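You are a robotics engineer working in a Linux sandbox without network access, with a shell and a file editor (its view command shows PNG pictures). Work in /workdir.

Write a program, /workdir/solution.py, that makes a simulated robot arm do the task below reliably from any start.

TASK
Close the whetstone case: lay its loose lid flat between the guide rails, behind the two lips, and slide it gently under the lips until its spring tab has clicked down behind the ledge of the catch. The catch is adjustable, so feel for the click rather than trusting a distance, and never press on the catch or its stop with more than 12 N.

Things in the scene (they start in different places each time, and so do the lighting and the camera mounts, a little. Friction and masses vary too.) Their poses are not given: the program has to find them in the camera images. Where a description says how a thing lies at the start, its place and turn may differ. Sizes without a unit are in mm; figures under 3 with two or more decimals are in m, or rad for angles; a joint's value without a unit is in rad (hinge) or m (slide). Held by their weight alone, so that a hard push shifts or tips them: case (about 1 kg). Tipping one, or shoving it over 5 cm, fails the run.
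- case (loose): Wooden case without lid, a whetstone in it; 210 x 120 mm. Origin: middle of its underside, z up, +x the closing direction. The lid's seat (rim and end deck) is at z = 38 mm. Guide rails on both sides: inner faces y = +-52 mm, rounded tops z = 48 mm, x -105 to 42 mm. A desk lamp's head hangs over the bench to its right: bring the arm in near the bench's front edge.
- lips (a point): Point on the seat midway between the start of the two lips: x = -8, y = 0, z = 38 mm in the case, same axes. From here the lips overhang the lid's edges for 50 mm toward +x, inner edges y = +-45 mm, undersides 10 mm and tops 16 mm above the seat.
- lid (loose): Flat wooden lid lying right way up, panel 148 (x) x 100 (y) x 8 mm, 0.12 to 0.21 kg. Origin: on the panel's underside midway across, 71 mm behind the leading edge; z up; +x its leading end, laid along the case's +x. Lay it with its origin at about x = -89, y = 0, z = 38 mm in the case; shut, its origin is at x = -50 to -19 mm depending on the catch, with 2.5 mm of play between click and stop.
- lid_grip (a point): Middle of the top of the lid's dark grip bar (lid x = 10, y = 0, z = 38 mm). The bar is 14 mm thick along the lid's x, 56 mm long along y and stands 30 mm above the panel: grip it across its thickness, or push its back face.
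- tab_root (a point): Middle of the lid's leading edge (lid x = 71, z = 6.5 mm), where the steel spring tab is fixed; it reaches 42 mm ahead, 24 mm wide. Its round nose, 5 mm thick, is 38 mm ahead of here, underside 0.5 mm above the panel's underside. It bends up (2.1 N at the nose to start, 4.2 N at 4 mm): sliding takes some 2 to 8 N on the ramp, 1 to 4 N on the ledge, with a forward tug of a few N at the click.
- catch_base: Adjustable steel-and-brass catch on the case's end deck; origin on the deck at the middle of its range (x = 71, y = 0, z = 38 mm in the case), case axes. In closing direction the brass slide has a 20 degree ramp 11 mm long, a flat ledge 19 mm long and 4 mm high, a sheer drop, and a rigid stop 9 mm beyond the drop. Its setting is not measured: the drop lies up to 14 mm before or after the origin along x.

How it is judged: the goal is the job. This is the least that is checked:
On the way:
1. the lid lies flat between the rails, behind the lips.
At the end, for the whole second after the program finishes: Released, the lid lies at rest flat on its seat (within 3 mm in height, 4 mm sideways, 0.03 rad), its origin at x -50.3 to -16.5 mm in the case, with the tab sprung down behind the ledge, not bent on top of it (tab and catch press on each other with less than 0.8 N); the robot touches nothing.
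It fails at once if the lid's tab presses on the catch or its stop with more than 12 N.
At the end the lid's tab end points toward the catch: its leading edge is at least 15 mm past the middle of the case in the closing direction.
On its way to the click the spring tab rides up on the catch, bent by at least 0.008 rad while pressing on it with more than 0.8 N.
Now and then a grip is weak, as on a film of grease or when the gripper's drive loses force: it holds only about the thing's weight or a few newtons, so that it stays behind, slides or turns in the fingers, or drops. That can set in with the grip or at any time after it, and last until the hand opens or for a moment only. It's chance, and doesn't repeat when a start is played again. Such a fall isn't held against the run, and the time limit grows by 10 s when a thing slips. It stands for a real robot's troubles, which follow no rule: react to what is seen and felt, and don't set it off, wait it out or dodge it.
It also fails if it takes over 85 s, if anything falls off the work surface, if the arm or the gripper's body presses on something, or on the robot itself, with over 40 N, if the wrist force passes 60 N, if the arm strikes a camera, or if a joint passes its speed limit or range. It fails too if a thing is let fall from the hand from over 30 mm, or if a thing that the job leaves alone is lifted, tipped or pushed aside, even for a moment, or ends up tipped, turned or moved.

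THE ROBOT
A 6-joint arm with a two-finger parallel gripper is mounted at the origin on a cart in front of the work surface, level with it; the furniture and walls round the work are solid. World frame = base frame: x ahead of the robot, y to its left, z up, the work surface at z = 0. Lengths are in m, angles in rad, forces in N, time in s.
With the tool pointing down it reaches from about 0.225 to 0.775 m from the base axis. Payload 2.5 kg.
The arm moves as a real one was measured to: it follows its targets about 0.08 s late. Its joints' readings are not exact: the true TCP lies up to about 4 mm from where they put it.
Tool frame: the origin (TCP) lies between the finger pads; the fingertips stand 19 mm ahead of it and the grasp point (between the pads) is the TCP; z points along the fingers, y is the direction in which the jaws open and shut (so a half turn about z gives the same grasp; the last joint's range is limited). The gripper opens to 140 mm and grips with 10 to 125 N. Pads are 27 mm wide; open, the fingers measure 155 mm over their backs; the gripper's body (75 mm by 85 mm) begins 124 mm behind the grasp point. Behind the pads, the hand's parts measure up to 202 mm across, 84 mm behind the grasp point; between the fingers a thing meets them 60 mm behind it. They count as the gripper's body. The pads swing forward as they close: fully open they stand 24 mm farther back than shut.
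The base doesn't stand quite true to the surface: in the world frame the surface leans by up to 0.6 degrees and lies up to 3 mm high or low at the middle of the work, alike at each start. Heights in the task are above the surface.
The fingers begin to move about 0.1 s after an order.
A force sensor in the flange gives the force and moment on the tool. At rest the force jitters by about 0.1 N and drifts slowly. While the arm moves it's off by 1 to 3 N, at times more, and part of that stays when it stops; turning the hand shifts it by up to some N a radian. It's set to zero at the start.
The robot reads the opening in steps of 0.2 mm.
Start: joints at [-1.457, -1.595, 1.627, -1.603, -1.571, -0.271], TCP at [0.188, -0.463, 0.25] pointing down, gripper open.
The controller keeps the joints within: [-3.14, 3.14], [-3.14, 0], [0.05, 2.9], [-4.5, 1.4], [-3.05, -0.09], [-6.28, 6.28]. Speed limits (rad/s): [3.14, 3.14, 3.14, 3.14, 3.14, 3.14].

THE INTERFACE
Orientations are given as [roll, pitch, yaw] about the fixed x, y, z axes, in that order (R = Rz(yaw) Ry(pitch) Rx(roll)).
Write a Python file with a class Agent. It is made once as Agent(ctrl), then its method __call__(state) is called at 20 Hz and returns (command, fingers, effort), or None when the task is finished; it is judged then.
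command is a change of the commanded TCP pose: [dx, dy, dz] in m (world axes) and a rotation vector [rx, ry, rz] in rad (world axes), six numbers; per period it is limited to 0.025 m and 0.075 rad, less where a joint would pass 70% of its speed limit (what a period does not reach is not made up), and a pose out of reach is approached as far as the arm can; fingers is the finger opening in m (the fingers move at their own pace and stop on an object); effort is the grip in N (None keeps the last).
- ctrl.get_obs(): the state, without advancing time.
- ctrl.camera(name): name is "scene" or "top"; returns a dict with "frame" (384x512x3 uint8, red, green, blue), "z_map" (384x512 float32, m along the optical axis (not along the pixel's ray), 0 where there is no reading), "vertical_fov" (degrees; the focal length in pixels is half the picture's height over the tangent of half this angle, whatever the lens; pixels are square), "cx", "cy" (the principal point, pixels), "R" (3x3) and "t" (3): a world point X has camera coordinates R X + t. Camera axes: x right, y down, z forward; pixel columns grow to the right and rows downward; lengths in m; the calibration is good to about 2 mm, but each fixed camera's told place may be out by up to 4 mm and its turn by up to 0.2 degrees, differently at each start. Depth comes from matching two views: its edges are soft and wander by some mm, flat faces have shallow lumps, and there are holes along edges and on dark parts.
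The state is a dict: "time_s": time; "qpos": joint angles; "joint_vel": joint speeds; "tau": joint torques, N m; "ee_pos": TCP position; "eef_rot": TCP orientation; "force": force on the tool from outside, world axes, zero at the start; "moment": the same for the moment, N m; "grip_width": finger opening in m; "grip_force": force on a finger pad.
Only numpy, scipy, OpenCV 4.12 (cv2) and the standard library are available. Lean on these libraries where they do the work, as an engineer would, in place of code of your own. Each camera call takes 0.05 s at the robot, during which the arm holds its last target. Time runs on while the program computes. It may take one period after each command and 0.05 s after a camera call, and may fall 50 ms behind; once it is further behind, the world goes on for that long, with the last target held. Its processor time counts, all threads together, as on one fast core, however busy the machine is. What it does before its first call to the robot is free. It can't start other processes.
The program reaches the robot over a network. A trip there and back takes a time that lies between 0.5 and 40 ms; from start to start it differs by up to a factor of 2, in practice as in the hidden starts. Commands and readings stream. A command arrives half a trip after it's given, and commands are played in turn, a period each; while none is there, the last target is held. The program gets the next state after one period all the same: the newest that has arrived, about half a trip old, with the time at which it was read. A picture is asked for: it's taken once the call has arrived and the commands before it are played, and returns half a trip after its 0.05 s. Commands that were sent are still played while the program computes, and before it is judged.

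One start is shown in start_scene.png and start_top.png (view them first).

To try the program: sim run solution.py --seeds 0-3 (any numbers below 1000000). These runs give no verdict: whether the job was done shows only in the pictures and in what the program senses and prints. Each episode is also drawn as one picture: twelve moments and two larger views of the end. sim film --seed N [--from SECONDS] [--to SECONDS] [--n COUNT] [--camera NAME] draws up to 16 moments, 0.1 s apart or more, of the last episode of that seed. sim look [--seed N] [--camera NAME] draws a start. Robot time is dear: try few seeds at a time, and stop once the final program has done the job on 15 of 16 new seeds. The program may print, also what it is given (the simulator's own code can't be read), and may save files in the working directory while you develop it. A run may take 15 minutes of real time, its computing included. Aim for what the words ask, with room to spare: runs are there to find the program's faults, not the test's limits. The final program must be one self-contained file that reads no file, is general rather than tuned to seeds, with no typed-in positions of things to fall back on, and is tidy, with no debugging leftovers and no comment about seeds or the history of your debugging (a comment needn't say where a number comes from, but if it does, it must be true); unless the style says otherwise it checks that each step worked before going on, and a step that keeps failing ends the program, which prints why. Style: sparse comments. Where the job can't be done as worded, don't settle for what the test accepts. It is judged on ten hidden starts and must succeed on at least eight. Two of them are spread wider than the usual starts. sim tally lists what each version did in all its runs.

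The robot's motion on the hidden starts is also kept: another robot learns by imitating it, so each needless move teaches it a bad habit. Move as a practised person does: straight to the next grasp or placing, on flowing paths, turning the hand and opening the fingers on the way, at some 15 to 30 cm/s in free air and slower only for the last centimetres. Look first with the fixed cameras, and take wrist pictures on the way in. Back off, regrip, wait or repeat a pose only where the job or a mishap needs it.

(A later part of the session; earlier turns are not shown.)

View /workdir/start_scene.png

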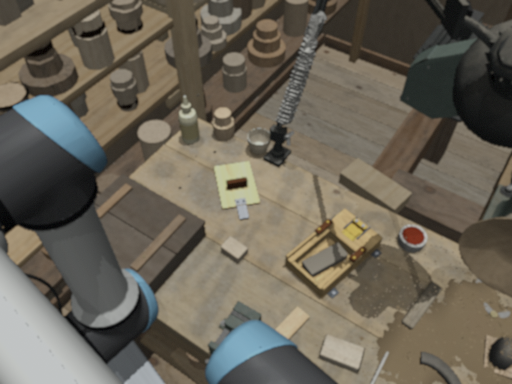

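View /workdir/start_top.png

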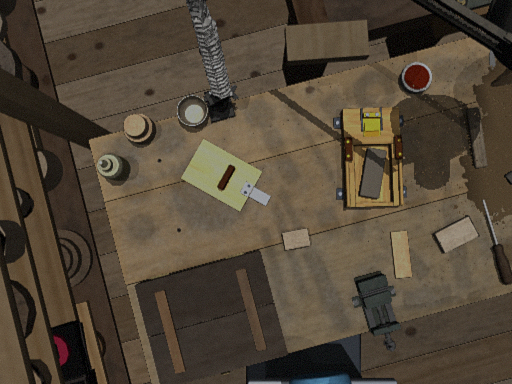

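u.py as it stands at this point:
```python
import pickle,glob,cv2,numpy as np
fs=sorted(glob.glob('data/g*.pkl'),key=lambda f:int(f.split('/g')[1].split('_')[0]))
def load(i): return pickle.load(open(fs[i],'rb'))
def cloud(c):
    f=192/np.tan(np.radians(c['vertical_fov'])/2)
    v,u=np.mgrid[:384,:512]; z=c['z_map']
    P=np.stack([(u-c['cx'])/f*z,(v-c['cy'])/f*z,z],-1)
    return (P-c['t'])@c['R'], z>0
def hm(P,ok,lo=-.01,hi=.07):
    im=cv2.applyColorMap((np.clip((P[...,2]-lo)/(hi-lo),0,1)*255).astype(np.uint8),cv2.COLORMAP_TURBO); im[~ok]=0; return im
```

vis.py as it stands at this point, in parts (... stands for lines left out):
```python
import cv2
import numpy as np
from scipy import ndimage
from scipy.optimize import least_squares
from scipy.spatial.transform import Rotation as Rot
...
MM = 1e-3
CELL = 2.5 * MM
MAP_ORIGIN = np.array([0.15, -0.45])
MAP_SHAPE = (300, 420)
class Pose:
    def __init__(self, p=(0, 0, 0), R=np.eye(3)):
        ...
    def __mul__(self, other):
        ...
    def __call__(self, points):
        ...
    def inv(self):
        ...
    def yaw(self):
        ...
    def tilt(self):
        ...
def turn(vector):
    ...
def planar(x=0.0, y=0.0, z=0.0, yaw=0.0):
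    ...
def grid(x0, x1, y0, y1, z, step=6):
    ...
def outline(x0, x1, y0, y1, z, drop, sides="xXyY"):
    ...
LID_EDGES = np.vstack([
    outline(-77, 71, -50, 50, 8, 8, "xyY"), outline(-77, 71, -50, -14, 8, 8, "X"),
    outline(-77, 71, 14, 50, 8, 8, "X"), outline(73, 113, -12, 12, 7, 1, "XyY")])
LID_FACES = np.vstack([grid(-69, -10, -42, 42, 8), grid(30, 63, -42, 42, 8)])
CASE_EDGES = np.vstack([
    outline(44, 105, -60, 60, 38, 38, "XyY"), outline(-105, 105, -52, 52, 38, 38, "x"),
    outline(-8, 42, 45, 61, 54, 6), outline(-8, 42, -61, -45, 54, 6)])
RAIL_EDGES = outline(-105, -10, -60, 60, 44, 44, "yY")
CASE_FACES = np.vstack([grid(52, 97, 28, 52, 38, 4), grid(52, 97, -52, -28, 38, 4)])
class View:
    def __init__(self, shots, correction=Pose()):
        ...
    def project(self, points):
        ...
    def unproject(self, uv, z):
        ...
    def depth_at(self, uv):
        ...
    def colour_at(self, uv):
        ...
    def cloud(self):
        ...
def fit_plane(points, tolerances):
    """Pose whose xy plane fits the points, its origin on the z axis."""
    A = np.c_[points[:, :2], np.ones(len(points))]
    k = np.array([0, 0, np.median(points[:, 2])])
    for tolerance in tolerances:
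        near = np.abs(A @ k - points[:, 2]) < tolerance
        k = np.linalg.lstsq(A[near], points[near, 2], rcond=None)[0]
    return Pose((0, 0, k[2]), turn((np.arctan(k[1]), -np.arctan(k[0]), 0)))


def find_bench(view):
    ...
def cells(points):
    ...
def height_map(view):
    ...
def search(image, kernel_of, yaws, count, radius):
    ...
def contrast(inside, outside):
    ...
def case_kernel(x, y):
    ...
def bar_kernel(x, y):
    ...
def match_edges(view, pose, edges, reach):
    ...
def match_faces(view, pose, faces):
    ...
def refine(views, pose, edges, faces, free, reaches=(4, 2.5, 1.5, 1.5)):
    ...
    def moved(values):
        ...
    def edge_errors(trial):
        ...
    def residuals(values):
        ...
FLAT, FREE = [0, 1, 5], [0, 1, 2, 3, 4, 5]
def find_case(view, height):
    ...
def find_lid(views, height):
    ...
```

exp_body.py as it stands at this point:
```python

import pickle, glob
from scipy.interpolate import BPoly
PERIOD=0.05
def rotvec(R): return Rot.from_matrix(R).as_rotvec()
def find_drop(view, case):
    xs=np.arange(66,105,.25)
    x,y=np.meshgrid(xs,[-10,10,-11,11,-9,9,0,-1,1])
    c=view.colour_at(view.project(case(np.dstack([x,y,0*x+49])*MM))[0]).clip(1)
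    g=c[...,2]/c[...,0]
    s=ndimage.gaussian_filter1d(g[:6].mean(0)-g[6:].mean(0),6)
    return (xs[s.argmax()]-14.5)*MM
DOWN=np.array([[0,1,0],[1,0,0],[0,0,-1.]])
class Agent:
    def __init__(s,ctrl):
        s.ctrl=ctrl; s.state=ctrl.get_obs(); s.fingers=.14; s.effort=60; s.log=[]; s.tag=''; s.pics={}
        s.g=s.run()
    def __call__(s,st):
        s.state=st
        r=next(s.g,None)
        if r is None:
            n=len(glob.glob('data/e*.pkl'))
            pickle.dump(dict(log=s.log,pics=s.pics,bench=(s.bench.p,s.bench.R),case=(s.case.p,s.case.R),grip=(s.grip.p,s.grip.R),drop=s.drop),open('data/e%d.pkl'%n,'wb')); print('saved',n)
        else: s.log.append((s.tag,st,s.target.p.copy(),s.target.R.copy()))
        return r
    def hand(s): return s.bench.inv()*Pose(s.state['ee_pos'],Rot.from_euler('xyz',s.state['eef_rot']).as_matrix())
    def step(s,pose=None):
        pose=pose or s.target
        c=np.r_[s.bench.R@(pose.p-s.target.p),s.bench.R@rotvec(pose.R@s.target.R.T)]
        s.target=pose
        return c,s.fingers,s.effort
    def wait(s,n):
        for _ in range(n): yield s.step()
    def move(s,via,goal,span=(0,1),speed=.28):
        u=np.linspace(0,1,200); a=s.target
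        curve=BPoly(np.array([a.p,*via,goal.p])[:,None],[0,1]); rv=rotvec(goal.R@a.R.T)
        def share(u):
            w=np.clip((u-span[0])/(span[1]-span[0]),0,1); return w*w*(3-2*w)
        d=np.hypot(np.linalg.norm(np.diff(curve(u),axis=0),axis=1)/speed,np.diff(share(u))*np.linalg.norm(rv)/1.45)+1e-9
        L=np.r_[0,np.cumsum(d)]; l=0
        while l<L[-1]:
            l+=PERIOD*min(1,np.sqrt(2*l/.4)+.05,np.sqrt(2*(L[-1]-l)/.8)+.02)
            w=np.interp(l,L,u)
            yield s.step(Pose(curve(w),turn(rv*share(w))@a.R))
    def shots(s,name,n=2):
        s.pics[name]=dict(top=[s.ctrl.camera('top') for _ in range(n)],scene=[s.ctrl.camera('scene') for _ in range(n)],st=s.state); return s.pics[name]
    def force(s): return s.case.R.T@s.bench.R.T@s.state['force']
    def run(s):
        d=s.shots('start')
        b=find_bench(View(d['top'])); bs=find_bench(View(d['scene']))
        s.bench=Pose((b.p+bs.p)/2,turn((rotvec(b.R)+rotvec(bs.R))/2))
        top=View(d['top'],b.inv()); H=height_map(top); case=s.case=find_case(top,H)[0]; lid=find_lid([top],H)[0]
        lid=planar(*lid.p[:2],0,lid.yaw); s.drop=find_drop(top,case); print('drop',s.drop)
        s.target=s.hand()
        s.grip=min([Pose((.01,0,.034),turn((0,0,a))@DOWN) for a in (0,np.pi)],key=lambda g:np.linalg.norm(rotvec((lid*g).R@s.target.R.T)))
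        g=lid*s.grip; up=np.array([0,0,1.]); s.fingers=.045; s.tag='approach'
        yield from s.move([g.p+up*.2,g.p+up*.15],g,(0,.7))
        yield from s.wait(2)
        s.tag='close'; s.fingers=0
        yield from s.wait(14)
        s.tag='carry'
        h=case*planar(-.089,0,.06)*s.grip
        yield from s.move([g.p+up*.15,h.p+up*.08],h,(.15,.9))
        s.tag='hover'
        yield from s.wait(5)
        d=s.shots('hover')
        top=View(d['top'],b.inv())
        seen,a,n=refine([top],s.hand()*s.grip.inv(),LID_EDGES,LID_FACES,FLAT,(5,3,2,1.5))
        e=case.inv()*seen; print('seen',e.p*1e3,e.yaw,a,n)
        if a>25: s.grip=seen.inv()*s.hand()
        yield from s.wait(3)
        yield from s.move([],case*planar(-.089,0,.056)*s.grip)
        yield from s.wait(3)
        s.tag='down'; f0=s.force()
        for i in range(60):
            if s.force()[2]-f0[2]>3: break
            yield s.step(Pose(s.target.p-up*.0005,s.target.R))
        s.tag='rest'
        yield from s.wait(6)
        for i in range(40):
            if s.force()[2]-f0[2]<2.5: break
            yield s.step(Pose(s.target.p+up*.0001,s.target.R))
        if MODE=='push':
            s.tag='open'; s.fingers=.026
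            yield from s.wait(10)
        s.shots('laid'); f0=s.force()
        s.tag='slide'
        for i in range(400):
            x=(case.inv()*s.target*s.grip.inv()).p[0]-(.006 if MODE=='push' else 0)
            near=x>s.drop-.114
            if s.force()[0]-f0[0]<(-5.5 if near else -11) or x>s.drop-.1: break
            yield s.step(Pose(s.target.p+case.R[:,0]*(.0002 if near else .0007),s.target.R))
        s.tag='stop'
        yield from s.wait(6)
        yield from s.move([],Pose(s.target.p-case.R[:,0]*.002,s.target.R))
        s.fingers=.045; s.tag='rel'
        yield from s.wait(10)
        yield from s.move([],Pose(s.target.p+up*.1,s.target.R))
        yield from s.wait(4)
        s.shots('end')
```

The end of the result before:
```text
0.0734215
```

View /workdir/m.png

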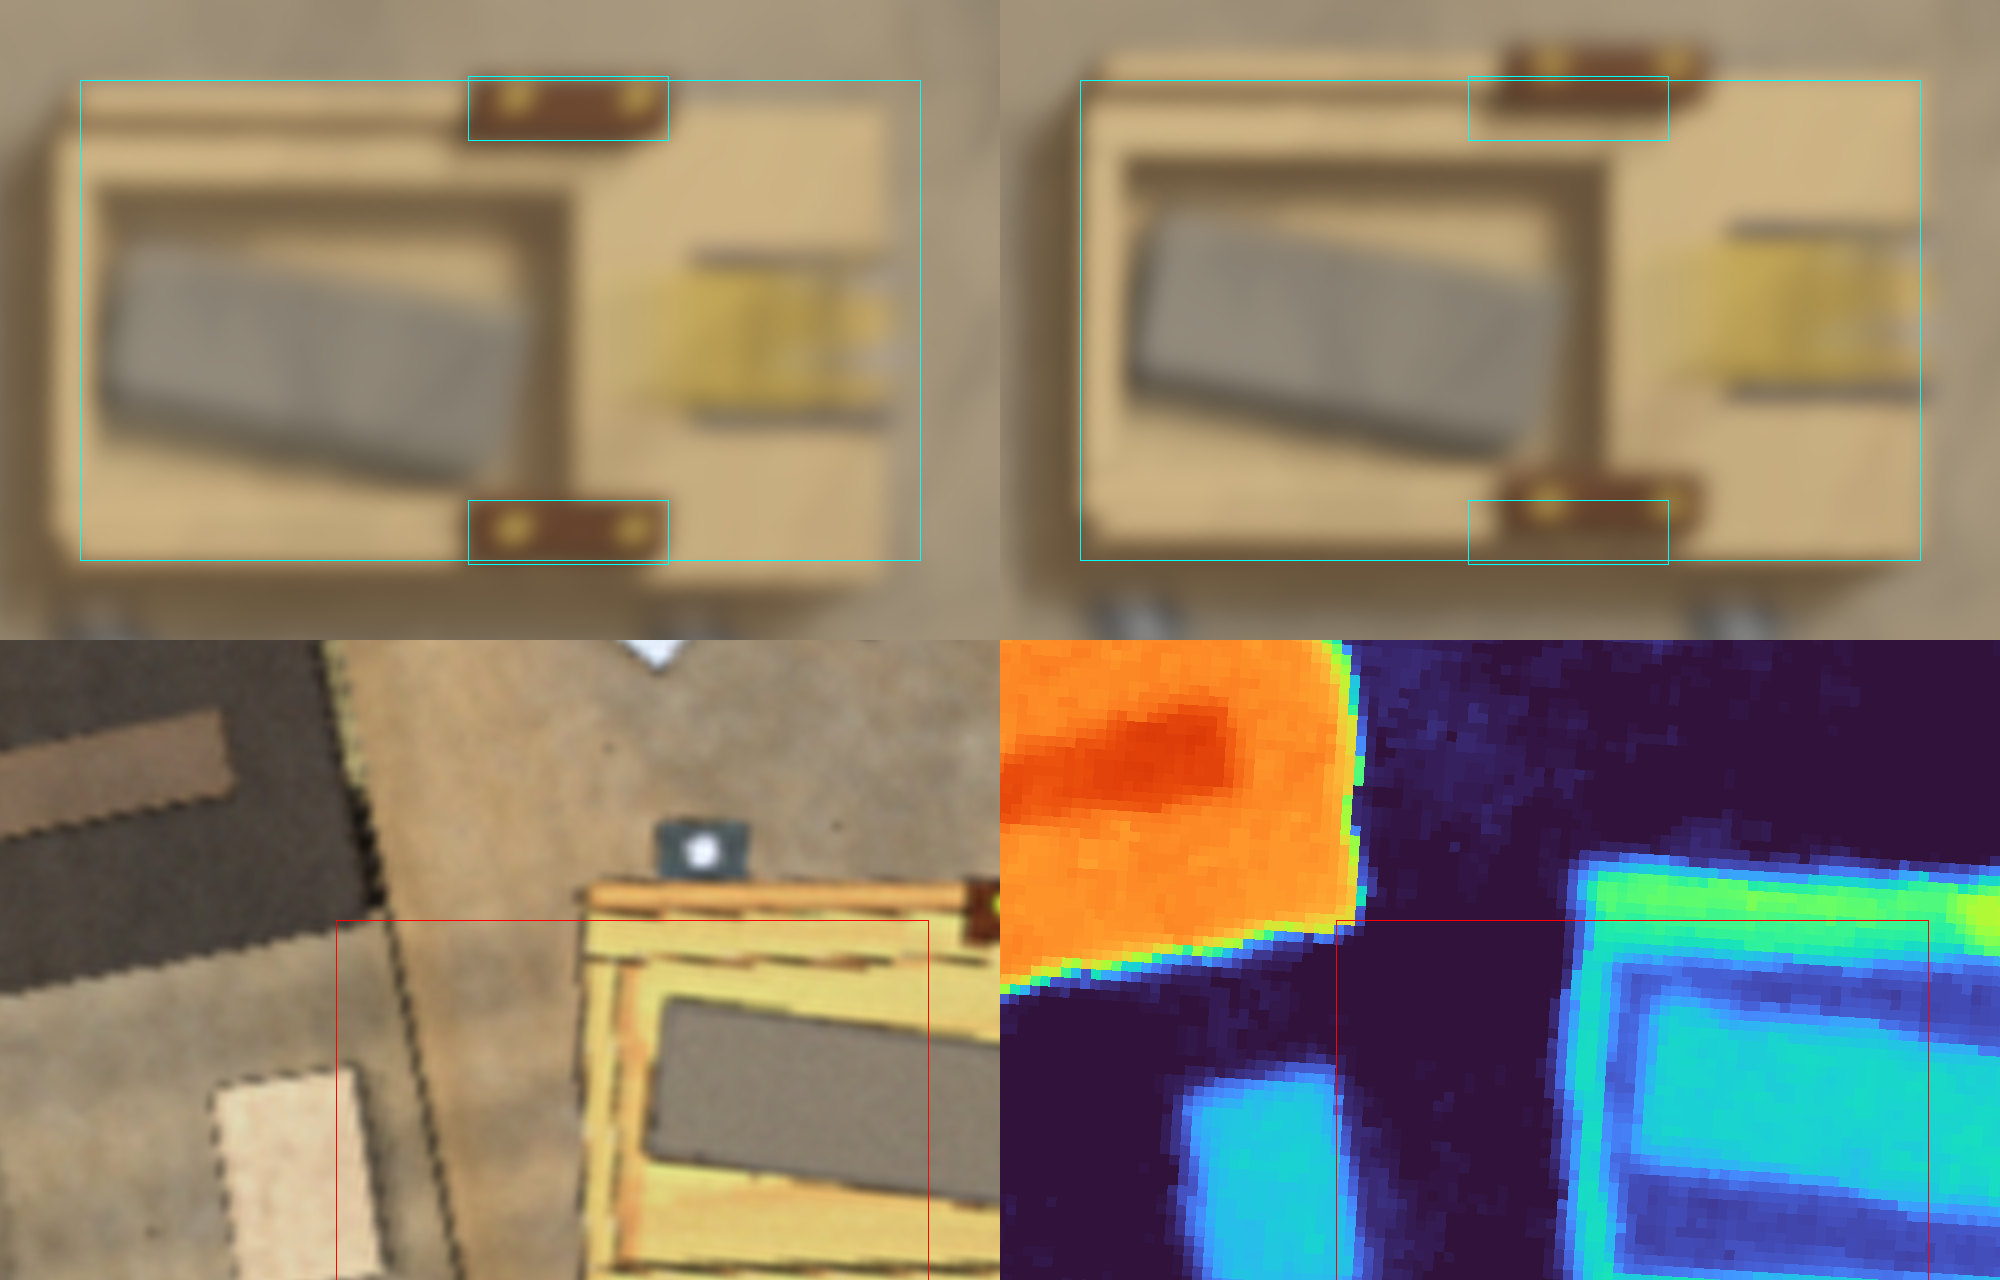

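```bash
cd /workdir; cat > solution.py <<'E'
"""Close the whetstone case: lay the lid between the rails and slide it until its tab clicks.

Poses are in the bench frame (the world frame levelled to the work surface) unless named otherwise.
"""
import cv2
import numpy as np
from scipy import ndimage, signal
from scipy.optimize import least_squares
from scipy.spatial.transform import Rotation

cv2.setNumThreads(1)

MM = 1e-3
PERIOD = 0.05
UP = np.array([0.0, 0.0, 1.0])

CELL = 2.5 * MM
MAP_ORIGIN = np.array([0.15, -0.45])
MAP_SHAPE = (300, 420)

SEAT = 38 * MM
LAY_X = -87 * MM
LAY_X_TIGHT = -82.5 * MM
RAMP_LEAD = 32 * MM  # lid travel from the foot of the ramp to the click
FLOAT = 0.6 * MM  # the lid is slid just off its seat, so as not to drag the case along
LEVER = 0.35  # wrist moment per newton of level force on the lid

OPEN = 40 * MM
GRIP_FORCE = 60.0
SPEED, RISE_SPEED, TURN_SPEED = 0.28, 0.16, 1.4
ASIDE = np.array([0.31, -0.12, 0.25])  # the hand here leaves both cameras a clear view
ATTEMPTS = 5


class Mishap(Exception):
    """A step went wrong; the job goes on after a fresh look."""


class Failure(Exception):
    """The job cannot go on."""


# ---------------------------------------------------------------- geometry

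class Pose:
    def __init__(self, p=(0, 0, 0), R=np.eye(3)):
        self.p, self.R = np.array(p, float), np.array(R, float)

    def __mul__(self, other):
        return Pose(self(other.p), self.R @ other.R)

    def __call__(self, points):
        return np.asarray(points) @ self.R.T + self.p

    def inv(self):
        return Pose(-self.R.T @ self.p, self.R.T)

    def shifted(self, offset):
        return Pose(self.p + offset, self.R)

    @property
    def yaw(self):
        return np.arctan2(self.R[1, 0], self.R[0, 0])

    @property
    def tilt(self):
        return np.arccos(np.clip(self.R[2, 2], -1, 1))


def turn(vector):
    return cv2.Rodrigues(np.array(vector, float))[0]


def rotvec(R):
    return Rotation.from_matrix(R).as_rotvec()


def planar(x=0.0, y=0.0, z=0.0, yaw=0.0):
    return Pose((x, y, z), turn((0, 0, yaw)))


def grid(x0, x1, y0, y1, z, step=6):
    """Points on a level rectangle given in mm."""
    x, y = np.meshgrid(np.linspace(x0, x1, int((x1 - x0) / step) + 1),
                       np.linspace(y0, y1, int((y1 - y0) / step) + 1))
    return np.c_[x.ravel(), y.ravel(), np.full(x.size, z)] * MM


def outline(x0, x1, y0, y1, z, wall, sides="xXyY", crisp=True):
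    """Points on a box's top edges, given in mm: place, outward normal, wall height, crispness.

    An edge that is not crisp can only be used where its wall is out of sight.
    """
    rows = []
    for side in sides:
        out = 1 if side.isupper() else -1
        if side in "xX":
            rows += [(x1 if out > 0 else x0, y, z, out, 0, 0) for y in np.arange(y0 + 3, y1 - 2, 4)]
        else:
            rows += [(x, y1 if out > 0 else y0, z, 0, out, 0) for x in np.arange(x0 + 3, x1 - 2, 4)]
    return np.array([(*row, wall, crisp) for row in rows]) * [MM, MM, MM, 1, 1, 1, MM, 1]


LID_EDGES = np.vstack([
    outline(-77, 71, -50, 50, 8, 8, "xyY"), outline(-77, 71, -50, -14, 8, 8, "X"),
    outline(-77, 71, 14, 50, 8, 8, "X"), outline(73, 113, -12, 12, 7, 1, "XyY")])
LID_FACES = np.vstack([grid(-69, -10, -42, 42, 8), grid(30, 63, -42, 42, 8)])
LID_UNDERSIDE = np.vstack([grid(-77, 71, -50, 50, 0, 12), grid(83, 113, -12, 12, 0, 10)])

DECK_EDGES = np.vstack([
    outline(44, 105, -60, 60, 38, 38, "XyY"),
    outline(-8, 42, 45, 61, 54, 6, crisp=False), outline(-8, 42, -61, -45, 54, 6, crisp=False)])
CASE_EDGES = np.vstack([DECK_EDGES, outline(-105, 105, -52, 52, 38, 38, "x")])
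FINE_EDGES = np.vstack([
    CASE_EDGES, outline(-105, -10, -60, 60, 44, 44, "yY", crisp=False),
    outline(-96, 27, -40, 40, 38, 30, "XyY") * [1, 1, 1, -1, -1, 1, 1, 1]])
CASE_FACES = np.vstack([grid(52, 97, 28, 52, 38, 4), grid(52, 97, -52, -28, 38, 4)])

HAND_BODY = np.vstack([grid(-14, 14, -32, 32, 19, 14), grid(-20, 20, -60, 60, -30, 14),
                       grid(-40, 40, -80, 80, -60, 14)])
GRIPS = [Pose((10 * MM, 0, 34 * MM), turn((0, 0, yaw)) @ np.diag([1, -1, -1])) for yaw in (np.pi / 2, -np.pi / 2)]

FLAT, FREE = [0, 1, 5], [0, 1, 2, 3, 4, 5]


# ---------------------------------------------------------------- vision

class View:
    """The mean of some pictures from one camera."""

    def __init__(self, shots, correction=Pose()):
        shot = shots[0]
        self.colour = cv2.GaussianBlur(np.mean([s["frame"] for s in shots], 0, dtype=np.float32), (0, 0), 0.5)
        z = np.array([s["z_map"] for s in shots])
        self.depth = z.sum(0) / np.maximum((z > 0).sum(0), 1).astype(np.float32)
        self.focal = z.shape[1] / 2 / np.tan(np.radians(shot["vertical_fov"]) / 2)
        self.centre = np.array([shot["cx"], shot["cy"]])
        self.pose = correction * Pose(shot["t"], shot["R"]).inv()

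    def project(self, points):
        q = (points - self.pose.p) @ self.pose.R
        return q[..., :2] / q[..., 2:] * self.focal + self.centre, q[..., 2]

    def unproject(self, uv, z):
        return self.pose(np.c_[(uv - self.centre) / self.focal * z[:, None], z])

    def depth_at(self, uv):
        return ndimage.map_coordinates(self.depth, [uv[..., 1], uv[..., 0]], order=0)

    def colour_at(self, uv):
        return cv2.remap(self.colour, uv.astype(np.float32), None, cv2.INTER_CUBIC).clip(1)

    def cloud(self):
        v, u = np.nonzero(self.depth)
        return self.unproject(np.c_[u, v], cv2.medianBlur(self.depth, 3)[v, u])


class EdgeScan:
    """Colour contrast across the visible edges of a model, out to `reach` pixels either side."""

    def __init__(self, view, pose, edges, reach):
        points, normals = pose(edges[:, :3]), edges[:, 3:6] @ pose.R.T
        uv, z = view.project(points)
        along = view.project(points + MM * np.cross(pose.R[:, 2], normals))[0] - uv
        along /= np.linalg.norm(along, axis=1, keepdims=True)
        across = along[:, ::-1] * [1, -1]
        across *= np.sign(np.sum(across * (view.project(points + MM * normals)[0] - uv), 1))[:, None]
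        wall = np.sum(across * (view.project(points - edges[:, 6:7] * pose.R[:, 2])[0] - uv), 1)

        steps = np.arange(-reach - 0.5, reach + 0.6, 0.25)
        line = uv[:, None] + steps[:, None] * across[:, None]
        profile = np.sqrt(np.mean([view.colour_at(line + k * along[:, None]) for k in (-0.7, 0, 0.7)], 0))
        depth = view.depth_at(line)
        hidden = np.any((depth > 0) & (depth < z[:, None] - 0.03), 1) | (np.mean(depth > 0, 1) < 0.5)
        use = ~hidden & ((edges[:, 7] > 0) | (wall < 0.6))

        self.view, self.reach, self.steps = view, reach, steps[2:-2]
        self.points, self.uv, self.across = edges[use, :3], uv[use], across[use]
        self.slope = np.linalg.norm(profile[use, 4:] - profile[use, :-4], axis=2)
        self.trust = np.where((wall > 0.6) & (wall < 3), 0.3, 1)[use]

    def offsets(self, pose):
        return np.sum((self.view.project(pose(self.points))[0] - self.uv) * self.across, 1)

    def peaks(self):
        """Offset and weight of the picture's edge at each point."""
        best = (self.slope * np.exp(-0.5 * (self.steps / self.reach) ** 2)).argmax(1).clip(1, len(self.steps) - 2)
        a, b, c = (self.slope[np.arange(len(best)), best + k] for k in (-1, 0, 1))
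        fraction = np.clip(0.5 * (a - c) / np.minimum(a - 2 * b + c, -1e-6), -2, 2)
        return self.steps[best] + 0.25 * fraction, np.clip(b - 0.4, 0, 1) * self.trust

    def support(self, pose, shifts):
        """Contrast along the edges for each shift (mm) of the pose in its own plane."""
        rates = [self.offsets(pose * planar(*axis * MM)) for axis in np.eye(2)]
        index = np.rint((shifts @ rates - self.steps[0]) / 0.25).astype(int).clip(0, len(self.steps) - 1)
        return np.minimum(self.slope, 2)[np.arange(len(self.points)), index].sum(1)


def centre_on_edges(views, pose, edges):
    shifts = grid(-13, 13, -13, 13, 0, 1)[:, :2] / MM
    support = sum(EdgeScan(view, pose, edges, 6.5).support(pose, shifts) for view in views)
    return pose * planar(*shifts[support.argmax()] * MM)


def face_points(view, pose, faces):
    uv, z = view.project(pose(faces))
    depth = view.depth_at(uv)
    near = np.abs(depth - z) < 0.035
    return view.unproject(uv[near], depth[near])


def refine(views, pose, edges, faces, free, reaches):
    """Fit the free coordinates of a pose to edges and depth; also gives the share of edges that agree."""
    def moved(values):
        change = np.zeros(6)
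        change[free] = values
        return pose * Pose(change[:3] * MM, turn(change[3:] * 0.01))

    def edge_errors(trial):
        return np.concatenate([scan.offsets(trial) for scan in scans]) - found

    def residuals(values):
        trial = moved(values)
        heights = (surface - trial.p) @ trial.R[:, 2] - faces[0, 2]
        return np.r_[edge_errors(trial) * weights / 0.4, heights / (5 * MM), 0.1 * values]

    for reach in reaches:
        scans = [EdgeScan(view, pose, edges, reach) for view in views]
        found, weights = np.hstack([scan.peaks() for scan in scans])
        surface = np.vstack([face_points(view, pose, faces) for view in views])
        pose = moved(least_squares(residuals, np.zeros(len(free)), loss="soft_l1", max_nfev=5).x)
    agree = np.sum((np.abs(edge_errors(pose)) < 0.7) & (weights > 0.08))
    return pose, agree / max(len(weights), 50)


def fit_plane(points, tolerances):
    """Pose whose xy plane fits the points, its origin on the z axis."""
    A = np.c_[points[:, :2], np.ones(len(points))]
    k = np.array([0, 0, np.median(points[:, 2])])
    for tolerance in tolerances:
        near = np.abs(A @ k - points[:, 2]) < tolerance
        k = np.linalg.lstsq(A[near], points[near, 2], rcond=None)[0]
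    return Pose((0, 0, k[2]), turn((np.arctan(k[1]), -np.arctan(k[0]), 0)))


def find_bench(view):
    points = view.cloud()[::7]
    return fit_plane(points[np.abs(points[:, 2]) < 0.02], (0.012, 0.006, 0.004, 0.004))


def cells(points):
    index = np.rint((points[..., :2] - MAP_ORIGIN) / CELL).astype(int)
    return tuple(np.clip(index[..., k], 0, MAP_SHAPE[k] - 1) for k in (0, 1))


def height_map(view):
    points = view.cloud()
    points = points[points[:, 2] < 0.3]
    height = np.full(MAP_SHAPE, -1, np.float32)
    np.maximum.at(height, cells(points), points[:, 2].astype(np.float32))
    nearest = ndimage.distance_transform_edt(height == -1, return_distances=False, return_indices=True)
    return np.maximum(height[tuple(nearest)], 0)


def map_points(height):
    return np.dstack([np.dstack(np.indices(MAP_SHAPE)) * CELL + MAP_ORIGIN, height])


def disc(radius):
    return cv2.getStructuringElement(cv2.MORPH_ELLIPSE, (2 * radius + 1,) * 2)


def search(image, shape, radius, yaws, count):
    """Best places and turns in a map for a shape, which gives its inside and outside for x and y in mm."""
    x, y = np.mgrid[-radius:radius + 1, -radius:radius + 1] * CELL / MM
    masks = (shape(c * x + s * y, c * y - s * x) for c, s in zip(np.cos(yaws), np.sin(yaws)))
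    scores = np.array([cv2.filter2D(image, -1, np.float32(inside / inside.sum() - outside / outside.sum()))
                       for inside, outside in masks])
    best, found = scores.max(0), []
    for _ in range(count):
        i, j = np.unravel_index(best.argmax(), MAP_SHAPE)
        found.append(planar(*(MAP_ORIGIN + CELL * np.array([i, j])), 0, yaws[scores[:, i, j].argmax()]))
        cv2.circle(best, (int(j), int(i)), 16, -1e9, -1)
    return found


def rim_shape(x, y):
    rim = (abs(x) < 105) & (abs(y) < 60) & ((x > 27) | (x < -96) | (abs(y) > 40))
    return rim, (abs(x) < 120) & (abs(y) < 75) & ~rim


def bar_shape(x, y):
    return (abs(x) < 7) & (abs(y) < 28), (np.hypot(x, y) < 50) & ((abs(x) > 10) | (abs(y) > 31))


def fit_case(views, guess):
    guess = centre_on_edges(views, guess, CASE_EDGES)
    guess = refine(views, guess, CASE_EDGES, CASE_FACES, FLAT, (4, 2.5))[0]
    return refine(views, guess, FINE_EDGES, CASE_FACES, FLAT, (1.5, 1.5))


def find_case(view, height):
    band = np.float32(np.abs(height - 0.043) < 0.016)
    return fit_case([view], search(band, rim_shape, 56, np.radians(np.arange(0, 360, 5)), 1)[0])


def track_case(views, case):
    """The case near where it was, by the parts that the lid leaves in sight."""
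    guess = centre_on_edges(views, case, DECK_EDGES)
    return refine(views, guess, DECK_EDGES, CASE_FACES, FLAT, (2.5, 1.5))


def find_click(view, case):
    """The lid's x in the case at which to expect the click, from the two steel screws on the brass stop."""
    xs = np.arange(66, 105, 0.25)
    x, y = np.meshgrid(xs, [-11, -10, -9, 9, 10, 11, -1, 0, 1])
    colour = view.colour_at(view.project(case(np.dstack([x, y, np.full_like(x, 49)]) * MM))[0])
    grey = colour[..., 2] / colour[..., 0]
    screws = xs[ndimage.gaussian_filter1d(grey[:6].mean(0) - grey[6:].mean(0), 6).argmax()]
    return (screws - 121) * MM


def track_lid(views, guess):
    """The lid near a guess, free to have sunk or turned."""
    surface = guess.inv()(np.vstack([face_points(view, guess, LID_FACES) for view in views]))
    if len(surface) < 30:
        return guess, 0.0
    guess = guess * fit_plane(surface, (0.04, 0.012, 0.008)) * planar(z=-8 * MM)
    return refine(views, centre_on_edges(views, guess, LID_EDGES), LID_EDGES, LID_FACES, FREE, (3, 2, 1.5))


def find_lid(view, height):
    """The lid lying right way up, level or not: a short dark ridge on a flat panel."""
    grey = view.colour_at(view.project(map_points(height))[0]).mean(2)
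    dark = 1 - grey / cv2.morphologyEx(grey, cv2.MORPH_CLOSE, disc(5))
    ridge = np.clip(cv2.morphologyEx(height, cv2.MORPH_TOPHAT, disc(5)) - 0.01, 0, 0.018)
    guesses = []
    for bar in search(ridge * dark, bar_shape, 20, np.radians(np.arange(0, 180, 9)), 10):
        around = np.vstack([grid(-52, -16, -40, 40, 0, 4), grid(16, 52, -40, 40, 0, 4)])
        top = grid(-2, 2, -20, 20, 0, 4)
        for points in (around, top):
            points[:, 2] = height[cells(bar(points))]
        panel = fit_plane(around, (0.1, 0.012, 0.007))
        flat = np.mean(np.abs(panel.inv()(around)[:, 2]) < 0.007)
        raised = np.mean(np.abs(panel.inv()(top)[:, 2] - 0.03) < 0.009)
        under_bar = panel * planar(*panel.inv()(top.mean(0))[:2])
        guesses.append((flat * raised, bar * under_bar))
    panel = max(guesses, key=lambda guess: guess[0])[1]
    ways = [centre_on_edges([view], panel * planar(yaw=yaw) * planar(-10 * MM, 0, -8 * MM), LID_EDGES)
            for yaw in (0, np.pi)]
    return max((refine([view], way, LID_EDGES, LID_FACES, FREE, (5, 3, 1.5)) for way in ways), key=lambda fit: fit[1])


def level_if_flat(views, lid, z):
    """Depth gives tilt only roughly: a lid that seems to lie level at height z is fitted as such."""
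    if lid.tilt > 0.07 or abs(lid.p[2] - z) > 4 * MM:
        return lid
    return refine(views, planar(*lid.p[:2], z, lid.yaw), LID_EDGES, LID_FACES, FLAT, (2, 1.5))[0]


# ---------------------------------------------------------------- paths

def glide(corners, speeds, blend=0.55):
    """Poses, a period apart, along a chain of poses with the corners, start and stop smoothed."""
    states = np.array([np.r_[c.p, rotvec(c.R @ corners[0].R.T)] for c in corners])
    steps = np.diff(states, axis=0)
    durations = np.maximum(np.linalg.norm(steps[:, :3], axis=1) / speeds,
                           np.linalg.norm(steps[:, 3:], axis=1) / TURN_SPEED)
    times = np.r_[0, np.cumsum(durations + 1e-6)]
    window = signal.windows.hann(round(blend / PERIOD) + 2)[1:-1]
    ticks = np.arange(2 - len(window), times[-1] / PERIOD + len(window)) * PERIOD
    samples = np.array([np.convolve(np.interp(ticks, times, column), window / window.sum(), "valid")
                        for column in states.T]).T
    return [Pose(s[:3], turn(s[3:]) @ corners[0].R) for s in samples]


def route(start, goal, body, obstacles, rise):
    """The lowest arc, ending in a descent of at least `rise`, that takes a body in the hand over the obstacles."""
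    ends = [start(body)[:, :2], goal(body)[:, :2]]
    arcs = []
    for extra in np.arange(0, 0.16, 0.01):
        above = goal.shifted(-goal.R[:, 2] * (rise + extra))
        lifted = start.shifted(UP * max(above.p[2] - start.p[2], 0))
        path = glide([start, lifted, above, goal], [RISE_SPEED, SPEED, RISE_SPEED])
        points = np.array([pose(body) for pose in path])
        under_way = np.all([np.linalg.norm(points[..., :2] - end, axis=2) > 2 * MM for end in ends], 0)
        overlap = np.max((obstacles[cells(points)] - points[..., 2]) * under_way)
        if overlap <= 0:
            return path
        arcs.append((overlap + 0.1 * extra, path))
    return min(arcs, key=lambda arc: arc[0])[1]


def beyond(value, low, high):
    return value - np.clip(value, low, high)


# ---------------------------------------------------------------- the job

class Agent:
    def __init__(self, ctrl):
        self.ctrl = ctrl
        self.state = ctrl.get_obs()
        self.fingers = OPEN
        self.velocity = np.zeros(6)
        self.job = self.run()

    def __call__(self, state):
        self.state = state
        return next(self.job, None)

    def run(self):
        try:
            lid = self.survey()
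            for _ in range(ATTEMPTS):
                try:
                    yield from self.close_case(lid)
                    return
                except Mishap as mishap:
                    print(f"{self.state['time_s']:.1f} s: {mishap}")
                    lid = yield from self.recover()
            raise Failure(f"the case is still open after {ATTEMPTS} attempts")
        except Failure as failure:
            print(f"Stopping: {failure}")

    def close_case(self, lid):
        yield from self.grasp(lid)
        if self.in_track(lid):
            yield from self.follow(glide([self.target, self.target.shifted(UP * FLOAT)], 0.01, 0.15))
        else:
            yield from self.carry()
            slipped = yield from self.check_hold()
            yield from self.lay()
            if slipped:
                raise Mishap("the lid slipped in the fingers; letting it settle on its seat")
        yield from self.slide()
        yield from self.release()
        self.check_shut()
        print("The case is shut.")

    # ------------------------------------------------------------ sensing

    def hand(self):
        R = Rotation.from_euler("xyz", self.state["eef_rot"]).as_matrix()
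        return self.bench.inv() * Pose(self.state["ee_pos"], R)

    def held_lid(self):
        """The lid's pose in the case, going by the arm."""
        return self.case.inv() * self.hand() * self.grip.inv()

    def wrench(self):
        return (np.array([self.state["force"], self.state["moment"]]) @ self.bench.R @ self.case.R).ravel()

    def holding(self):
        return self.state["grip_width"] > 7 * MM

    def in_track(self, lid):
        seen = self.case.inv() * lid
        return (-0.1 < seen.p[0] < -0.01 and abs(seen.p[1]) < 4 * MM and abs(seen.p[2] - SEAT) < 3.5 * MM
                and abs(seen.yaw) < 0.07 and seen.tilt < 0.06)

    def shots(self, name, count):
        return [self.ctrl.camera(name) for _ in range(count)]

    def look(self, count=1):
        return [View(self.shots(name, count), correction) for name, correction in self.corrections.items()]

    def survey(self):
        """Level both cameras to the bench, make them agree on the case, and find the lid."""
        shots = {name: self.shots(name, 2) for name in ("top", "scene")}
        benches = [find_bench(View(pictures)) for pictures in shots.values()]
        self.bench = Pose(np.mean([b.p for b in benches], 0), turn(np.mean([rotvec(b.R) for b in benches], 0)))
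        self.target = self.hand()

        top, scene = (View(pictures, bench.inv()) for pictures, bench in zip(shots.values(), benches))
        case, agreement = find_case(top, height_map(top))
        if agreement < 0.45:
            raise Failure("the case was not found")
        other, agreement = fit_case([scene], case)
        half = (other.p - case.p) / 2 if agreement > 0.4 else np.zeros(3)
        self.corrections = {"top": Pose(half) * benches[0].inv(), "scene": Pose(-half) * benches[1].inv()}
        self.case = self.first_case = case.shifted(half)

        top = View(shots["top"], self.corrections["top"])
        height = height_map(top)
        self.click = find_click(top, self.case)
        lid, agreement = find_lid(top, height)
        if agreement < 0.65:
            raise Failure("the lid was not found")
        lid = self.lid_start = level_if_flat([top], lid, 0)

        x, y, z = lid.inv()(map_points(height)).transpose(2, 0, 1) / MM
        height[(abs(x) < 80) & (abs(y) < 55) & (z < 48)] = 0
        self.height = height
        self.obstacles = cv2.dilate(height, disc(6)) + 10 * MM
        return lid

    def update_case(self, views):
        case, agreement = track_case(views, self.case)
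        moved = np.linalg.norm(case.p - self.case.p)
        if agreement < 0.45 or moved < 1.5 * MM:
            return 0.0
        self.case = case
        if np.linalg.norm(case.p - self.first_case.p) > 0.035:
            self.first_case = None
        return moved

    # ------------------------------------------------------------ moving

    def step(self, pose=None):
        pose = pose or self.target
        self.velocity = np.r_[pose.p - self.target.p, rotvec(pose.R @ self.target.R.T)]
        self.target = pose
        return (self.velocity.reshape(2, 3) @ self.bench.R.T).ravel(), self.fingers, GRIP_FORCE

    def wait(self, periods):
        for _ in range(periods):
            yield self.step()

    def follow(self, path, stop=lambda: False):
        """Returns whether the path was followed to its end."""
        for pose in path:
            if stop():
                return False
            yield self.step(pose)
        return True

    def brake(self):
        velocity = self.velocity
        for share in (0.75, 0.5, 0.25, 0):
            yield self.step(Pose(self.target.p + share * velocity[:3], turn(share * velocity[3:]) @ self.target.R))

    def tare(self, periods=3):
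        readings = []
        for _ in range(periods):
            yield self.step()
            readings.append(self.wrench())
        self.zero = np.mean(readings, 0)

    def load(self):
        """Force and moment since the last tare, in the case's axes."""
        return self.wrench() - self.zero

    # ------------------------------------------------------------ steps

    def grasp(self, lid):
        def effort(grip):
            first = rotvec((lid * grip).R @ self.target.R.T)[2]
            second = (self.case.inv() * lid).yaw
            swing = np.arctan2(lid.p[1], lid.p[0]) - np.arctan2(self.target.p[1], self.target.p[0])
            last_joint = self.state["qpos"][5] + swing - first + second
            return abs(first) + 10 * (abs(last_joint) > 5.6)

        self.grip = min(GRIPS, key=effort)
        self.last_rest = lid
        path = route(self.target, lid * self.grip, HAND_BODY, self.obstacles, 0.06)
        yield from self.follow(path[:-2])
        self.fingers = 0.0
        yield from self.follow(path[-2:])
        for _ in range(20):
            width = self.state["grip_width"]
            yield self.step()
            if self.state["grip_width"] < 0.025 and abs(self.state["grip_width"] - width) < 0.5 * MM:
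                break
        if not self.holding() or self.state["grip_width"] > 17 * MM:
            raise Mishap("the fingers did not close on the grip bar")

    def laying_pose(self):
        """Where to lay the lid: closer to the lips if something tall stands behind the case."""
        tail = grid(-83, -60, -56, 56, 0, 2.5)
        tight = np.max(self.height[cells((self.case * planar(LAY_X))(tail))]) > SEAT
        return self.case * planar(LAY_X_TIGHT if tight else LAY_X, 0, SEAT)

    def carry(self):
        seat = self.laying_pose()
        self.clear_z = max(np.max(self.obstacles[cells(seat(LID_UNDERSIDE))]), 0.066)
        hover = seat.shifted(UP * (self.clear_z - SEAT)) * self.grip
        path = route(self.target, hover, self.grip.inv()(LID_UNDERSIDE), self.obstacles, 0.012)
        yield from self.follow(path, lambda: not self.holding())
        yield from self.tare()
        if not self.holding():
            raise Mishap("the lid slipped out of the fingers")

    def check_hold(self):
        """Measure the held lid against the case; returns whether it has slipped."""
        views = self.look()
        expected = self.target * self.grip.inv()
        lid, agreement = track_lid(views, expected)
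        if agreement < 0.5 or lid.tilt > 0.4:
            yield from self.put_back()
            raise Mishap("the lid could not be measured in the hand")
        lid = level_if_flat(views, lid, expected.p[2])
        self.grip = lid.inv() * self.target
        return lid.tilt > 1e-3

    def put_back(self):
        rest = self.lid_start * self.grip
        body = self.grip.inv()(LID_UNDERSIDE - UP * 0.025)
        yield from self.follow(route(self.target, rest.shifted(UP * 0.04), body, self.obstacles, 0.05))
        yield from self.tare()
        yield from self.follow(glide([self.target, rest], 0.02, 0.2), lambda: self.load()[2] > 4)
        self.last_rest = self.lid_start

    def lay(self):
        """Lower the lid until it touches its seat, edging away from whatever it meets higher up."""
        seat = self.laying_pose()
        top = self.clear_z - 9 * MM
        for _ in range(5):
            heights = np.array([top, min(top, 43 * MM), SEAT - 5 * MM]) - SEAT
            corners = [self.target] + [seat.shifted(UP * h) * self.grip for h in heights]
            path = glide(corners, [0.04, 0.02, 0.007], 0.25)
            yield from self.follow(path, lambda: self.load()[2] > 2.5 or not self.holding())
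            self.last_rest = seat
            if not self.holding():
                raise Mishap("the lid slipped out of the fingers")
            if self.load()[2] <= 2.5:
                raise Mishap("the lid's seat was not felt")
            touch, load = self.held_lid().p[2], self.load()
            self.seat_z = touch + load[2] / 25 * MM
            if touch < SEAT + 3.5 * MM:
                return
            yield from self.wait(2)
            load = self.load()
            side = (load[3] - LEVER * load[1]) / max(load[2], 2.5)
            top = touch + 3 * MM
            yield from self.follow(glide([self.target, seat.shifted(UP * (top - SEAT)) * self.grip], 0.03, 0.15))
            if touch > 58 * MM:
                seat = seat * planar(1.2 * MM, -np.sign(side) * MM)
            elif touch > 51 * MM:
                seat = seat * planar(-2 * MM)
            else:
                seat = seat * planar(0, -np.sign(side) * 2 * MM)
        yield from self.put_back()
        raise Mishap("the lid does not go down between the rails")

    def slide(self):
        """Slide the held lid until the click's forward tug, or else the stop, is felt."""
        place = self.case.inv() * self.target * self.grip.inv()
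        place.p[2] = self.seat_z + FLOAT
        width = self.state["grip_width"]
        drags, end, speed, strained = [], None, 0.0, 0.0
        while end is None or place.p[0] < end - 1e-5:
            x, load = self.held_lid().p[0], self.load()
            drag = load[4] / LEVER
            to_click = self.click - x
            if not self.holding() or self.state["grip_width"] > width + 2 * MM:
                raise Mishap("the grip gave way")
            if drag > 9 or (drag > 2.5 and to_click > RAMP_LEAD + 3 * MM and len(drags) > 6):
                raise Mishap("the lid is jammed")
            if to_click < -10 * MM:
                raise Mishap("no click was felt")
            if end is None and to_click < 7 * MM and len(drags) > 4:
                ledge = np.median(drags[-8:])
                if drag < ledge - 0.8:
                    end = x + 3.2 * MM
                elif drag > ledge + 1.8 and to_click < 0:
                    end = x - 1.2 * MM
            drags.append(drag)

            strained = strained + speed * PERIOD if drag > 2.5 else 0.0
            if strained > 13 * MM and end is None:
                yield from self.wait(3)
                if self.update_case(self.look()) > 4 * MM:
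                    raise Mishap("the lid drags the case along")
                place, strained = self.case.inv() * self.target * self.grip.inv(), 0.0

            ahead = self.click - place.p[0]
            speed = min(speed + 0.006, np.interp(ahead, [5 * MM, 14 * MM], [0.009, 0.035]))
            lift = 5.5 if to_click < RAMP_LEAD + 2 * MM else 1.5
            if len(drags) > 6:
                place.p[1] += 0.015 * MM * np.clip(beyond(load[3] / LEVER, -0.5, 0.5), -5, 5)
                place.p[2] += 0.015 * MM * np.clip(beyond(load[2], -1.5, lift), -3, 3)
            place.p[0] = min(place.p[0] + speed * PERIOD, np.inf if end is None else end)
            yield self.step(self.case * place * self.grip)
        yield from self.wait(2)
        self.last_rest = self.case * planar(place.p[0], 0, SEAT)

    def release(self):
        self.fingers = OPEN
        for _ in range(20):
            if self.state["grip_width"] > 20 * MM:
                break
            yield self.step()
        yield from self.follow(glide([self.target, self.target.shifted(UP * 0.09)], SPEED, 0.45))

    def check_shut(self):
        views = self.look()
        self.update_case(views)
        lid, agreement = track_lid(views, self.last_rest)
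        lid = level_if_flat(views, lid, SEAT)
        if agreement < 0.4 or not self.in_track(lid) or (self.case.inv() * lid).p[0] < self.click - 2.5 * MM:
            raise Mishap("the lid does not look shut")

    def recover(self):
        """Let go and find the lid again, from aside if need be."""
        yield from self.brake()
        if self.fingers == 0:
            yield from self.release()
        views = self.look(2)
        lid, agreement = track_lid(views, self.last_rest)
        if agreement < 0.7:
            aside = Pose(ASIDE, (planar(yaw=(self.target * GRIPS[0].inv()).yaw) * GRIPS[0]).R)
            yield from self.follow(route(self.target, aside, HAND_BODY, self.obstacles, 0))
            views = self.look(2)
            lid, agreement = find_lid(views[0], height_map(views[0]))
            if agreement < 0.55:
                raise Failure("the lid was not found lying right way up")
        self.update_case(views)
        if self.first_case is None:
            raise Failure("the case keeps sliding away")
        return level_if_flat(views, lid, SEAT if lid.p[2] > SEAT / 2 else 0)
E
cat > v3.py <<'E'
from u import *
from solution import *
import time
np.set_printoptions(precision=1,suppress=True)
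class C:
    def __init__(s,d): s.d=d; s.n=0
    def get_obs(s): return s.d.get('obs') or s.d['st']
    def camera(s,n): s.n+=1; return s.d[n][s.n%2]
for i in range(12):
    d=load(i); a=Agent(C(d)); t=time.process_time(); lid=a.survey(); t=time.process_time()-t
    top,sc=a.look(2)
    ct,at=fit_case([top],a.case); cs,as_=fit_case([sc],a.case); ls,al=track_lid([sc],lid); ls=level_if_flat([sc],ls,0)
    lt,alt=find_lid(top,height_map(top)); tc,atc=track_case([top,sc],a.case)
    print(i,'%.2f agree %.2f %.2f %.2f %.2f %.2f'%(t,at,as_,alt,al,atc),'click %.1f'%(a.click*1e3),(cs.p-ct.p)*1e3,(ls.p-lid.p)*1e3,(tc.p-ct.p)*1e3,np.degrees([cs.yaw-ct.yaw,ls.yaw-lid.yaw,tc.yaw-ct.yaw,lid.tilt]),(a.case.inv()*a.laying_pose()).p[0])
for n in (0,1):
    d=pickle.load(open('data/e%d.pkl'%n,'rb')); c=C(d['pics']['start']); a=Agent(c); a.survey()
    G=Pose(*d['grip'])
    for k in('hover','laid','end'):
        c.d=d['pics'][k]; a.state=c.d['st']; t=time.process_time(); v=a.look()
        g=a.hand()*G.inv()
        if k=='end': g=g.shifted(-UP*.1); a.update_case(v)
        for vs in (v,v[:1],v[1:]):
            l,ag=track_lid(vs,g); l2=level_if_flat(vs,l,g.p[2]); r=a.case.inv()*l; r2=a.case.inv()*l2
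            print(n,k,'%.2f'%ag,r.p*1e3,np.degrees(rotvec(r.R)),r2.p*1e3,np.degrees(rotvec(r2.R)),'%.2f'%(time.process_time()-t))
    print((a.case.p-a.first_case.p)*1e3 if a.first_case else None)
E
OMP_NUM_THREADS=1 python3 v3.py
```

```text
0 1.15 agree 0.91 0.71 1.00 0.99 0.91 click -49.0 [-0. -0.  0.] [1.8 3.1 0. ] [-0.  -0.2  0. ] [0.6 0.1 0.4 0. ] -0.08250000000000007
1 0.79 agree 0.89 0.68 1.00 0.97 0.82 click -31.2 [0.1 0.  0. ] [1.2 4.3 0. ] [-0.3 -0.2  0. ] [ 0.3 -0.2  0.1  0. ] -0.08700000000000008
2 1.17 agree 0.92 0.66 0.99 1.00 0.82 click -32.8 [-0. -0.  0.] [2.3 4.7 0. ] [ 0.  -0.1  0. ] [ 0.5 -0.5  0.1  0. ] -0.08699999999999997
3 1.03 agree 0.89 0.63 1.00 0.99 0.82 click -27.2 [-0.  0.  0.] [1.9 3.  0. ] [-0.2 -0.1  0. ] [ 0.3 -0.1  0.   0. ] -0.08700000000000008
4 0.80 agree 0.84 0.60 1.00 1.00 0.77 click -27.2 [0. 0. 0.] [-0.2  3.1  0. ] [-0.7 -0.2  0. ] [0.7 0.6 0.2 0. ] -0.08250000000000002
5 1.00 agree 0.84 0.69 0.96 1.00 0.80 click -22.2 [ 0. -0.  0.] [0.6 3.6 0. ] [-0.5  0.2  0. ] [-0.5 -0.3 -0.4  0. ] -0.08699999999999991
6 1.01 agree 0.87 0.66 0.98 0.97 0.79 click -22.5 [-0.  -0.1  0. ] [1.  5.2 0. ] [-0.7  0.4  0. ] [ 0.5  0.7 -0.1  0. ] -0.08700000000000002
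7 0.79 agree 0.87 0.67 1.00 1.00 0.78 click -37.0 [-0.  0.  0.] [4.2 4.1 0. ] [-0.3  0.1  0. ] [ 0.2 -0.3 -0.1  0. ] -0.08700000000000008
8 0.80 agree 0.88 0.65 1.00 0.99 0.80 click -44.2 [-0. -0.  0.] [1.  4.3 0. ] [-0.2  0.1  0. ] [ 0.2  0.3 -0.1  0. ] -0.08700000000000008
9 0.80 agree 0.83 0.84 1.00 1.00 0.90 click -28.5 [0. 0. 0.] [1.5 0.9 0. ] [-0.1 -0.3  0. ] [-0.4  0.2 -0.1  0. ] -0.08699999999999991
10 1.02 agree 0.89 0.67 1.00 1.00 0.76 click -26.5 [-0.  0.  0.] [0.1 5.4 0. ] [-0.6  0.2  0. ] [ 0.9  0.2 -0.1  0. ] -0.08700000000000008
11 0.80 agree 0.89 0.66 0.99 0.87 0.86 click -41.5 [0. 0. 0.] [1.1 2.6 0. ] [-0.1 -0.3  0. ] [-0.2 -0.   0.1  0. ] -0.08700000000000008
0 hover 0.90 [-89.3   3.1  60.4] [ 0.4 -1.3  0.2] [-89.2   2.9  59.8] [0.  0.  0.2] 0.03
0 hover 0.99 [-89.4   1.9  62.1] [-6.4 -0.5  0.3] [-89.4   1.9  62.1] [-6.4 -0.5  0.3] 0.05
0 hover 0.86 [-88.3   4.2  60. ] [ 1.2 -1.3 -0.1] [-88.1   4.2  59.8] [0.  0.  0.3] 0.07
0 laid 0.82 [-89.    0.5  39.6] [ 0.6 -1.6  0. ] [-89.    0.2  38.5] [ 0.  0. -0.] 0.04
0 laid 0.96 [-89.2  -1.   40.6] [-6.8 -0.2  0. ] [-89.2  -1.   40.6] [-6.8 -0.2  0. ] 0.05
0 laid 0.73 [-88.1   1.8  39.3] [ 1.2 -1.4  0.2] [-87.8   2.1  38.5] [0.  0.  0.6] 0.08
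0 end 0.53 [-26.3  10.   38.5] [ 1.4 -0.6  0.2] [-26.4   9.7  38.7] [0.  0.  0.3] 0.05
0 end 0.80 [-26.1  -0.2  38.9] [-1.5 -1.   0.6] [-26.2   0.1  38.7] [0.  0.  0.5] 0.07
0 end 0.42 [-24.2  10.3  38.6] [ 0.9 -0.7 -0.7] [-24.7  10.4  38.7] [ 0.   0.  -0.5] 0.09
[ 2.7 -0.6  0. ]
1 hover 0.90 [-92.1   9.5  65.8] [4.5 4.1 0.2] [-92.1   9.5  65.8] [4.5 4.1 0.2] 0.03
1 hover 0.90 [-92.1   8.5  73.2] [-1.4 10.1  0.6] [-92.1   8.5  73.2] [-1.4 10.1  0.6] 0.04
1 hover 0.82 [-90.6  10.9  64.8] [ 3.7  4.1 -0.4] [-90.6  10.9  64.8] [ 3.7  4.1 -0.4] 0.06
1 laid 0.81 [-88.5   0.1  56.9] [ 3.1 10.8  0.6] [-88.5   0.1  56.9] [ 3.1 10.8  0.6] 0.03
1 laid 0.96 [-88.4  -0.1  56.8] [ 2.3 12.2  0.7] [-88.4  -0.1  56.8] [ 2.3 12.2  0.7] 0.04
1 laid 0.87 [-87.5   1.6  56.4] [ 2.9 10.6 -0.4] [-87.5   1.6  56.4] [ 2.9 10.6 -0.4] 0.06
1 end 0.71 [-21.9   0.5  39. ] [ 1.1 -1.3  0.4] [-21.9   0.5  39. ] [ 1.1 -1.3  0.4] 0.04
1 end 0.00 [-16.6   1.   54.5] [-0.  -0.   0.2] [-18.4   0.1  54.5] [0.  0.  0.4] 0.05
1 end 0.94 [-20.3   2.4  37.8] [ 0.6 -1.   0.2] [-20.3   2.4  37.8] [ 0.6 -1.   0.2] 0.06
[0. 0. 0.]
```

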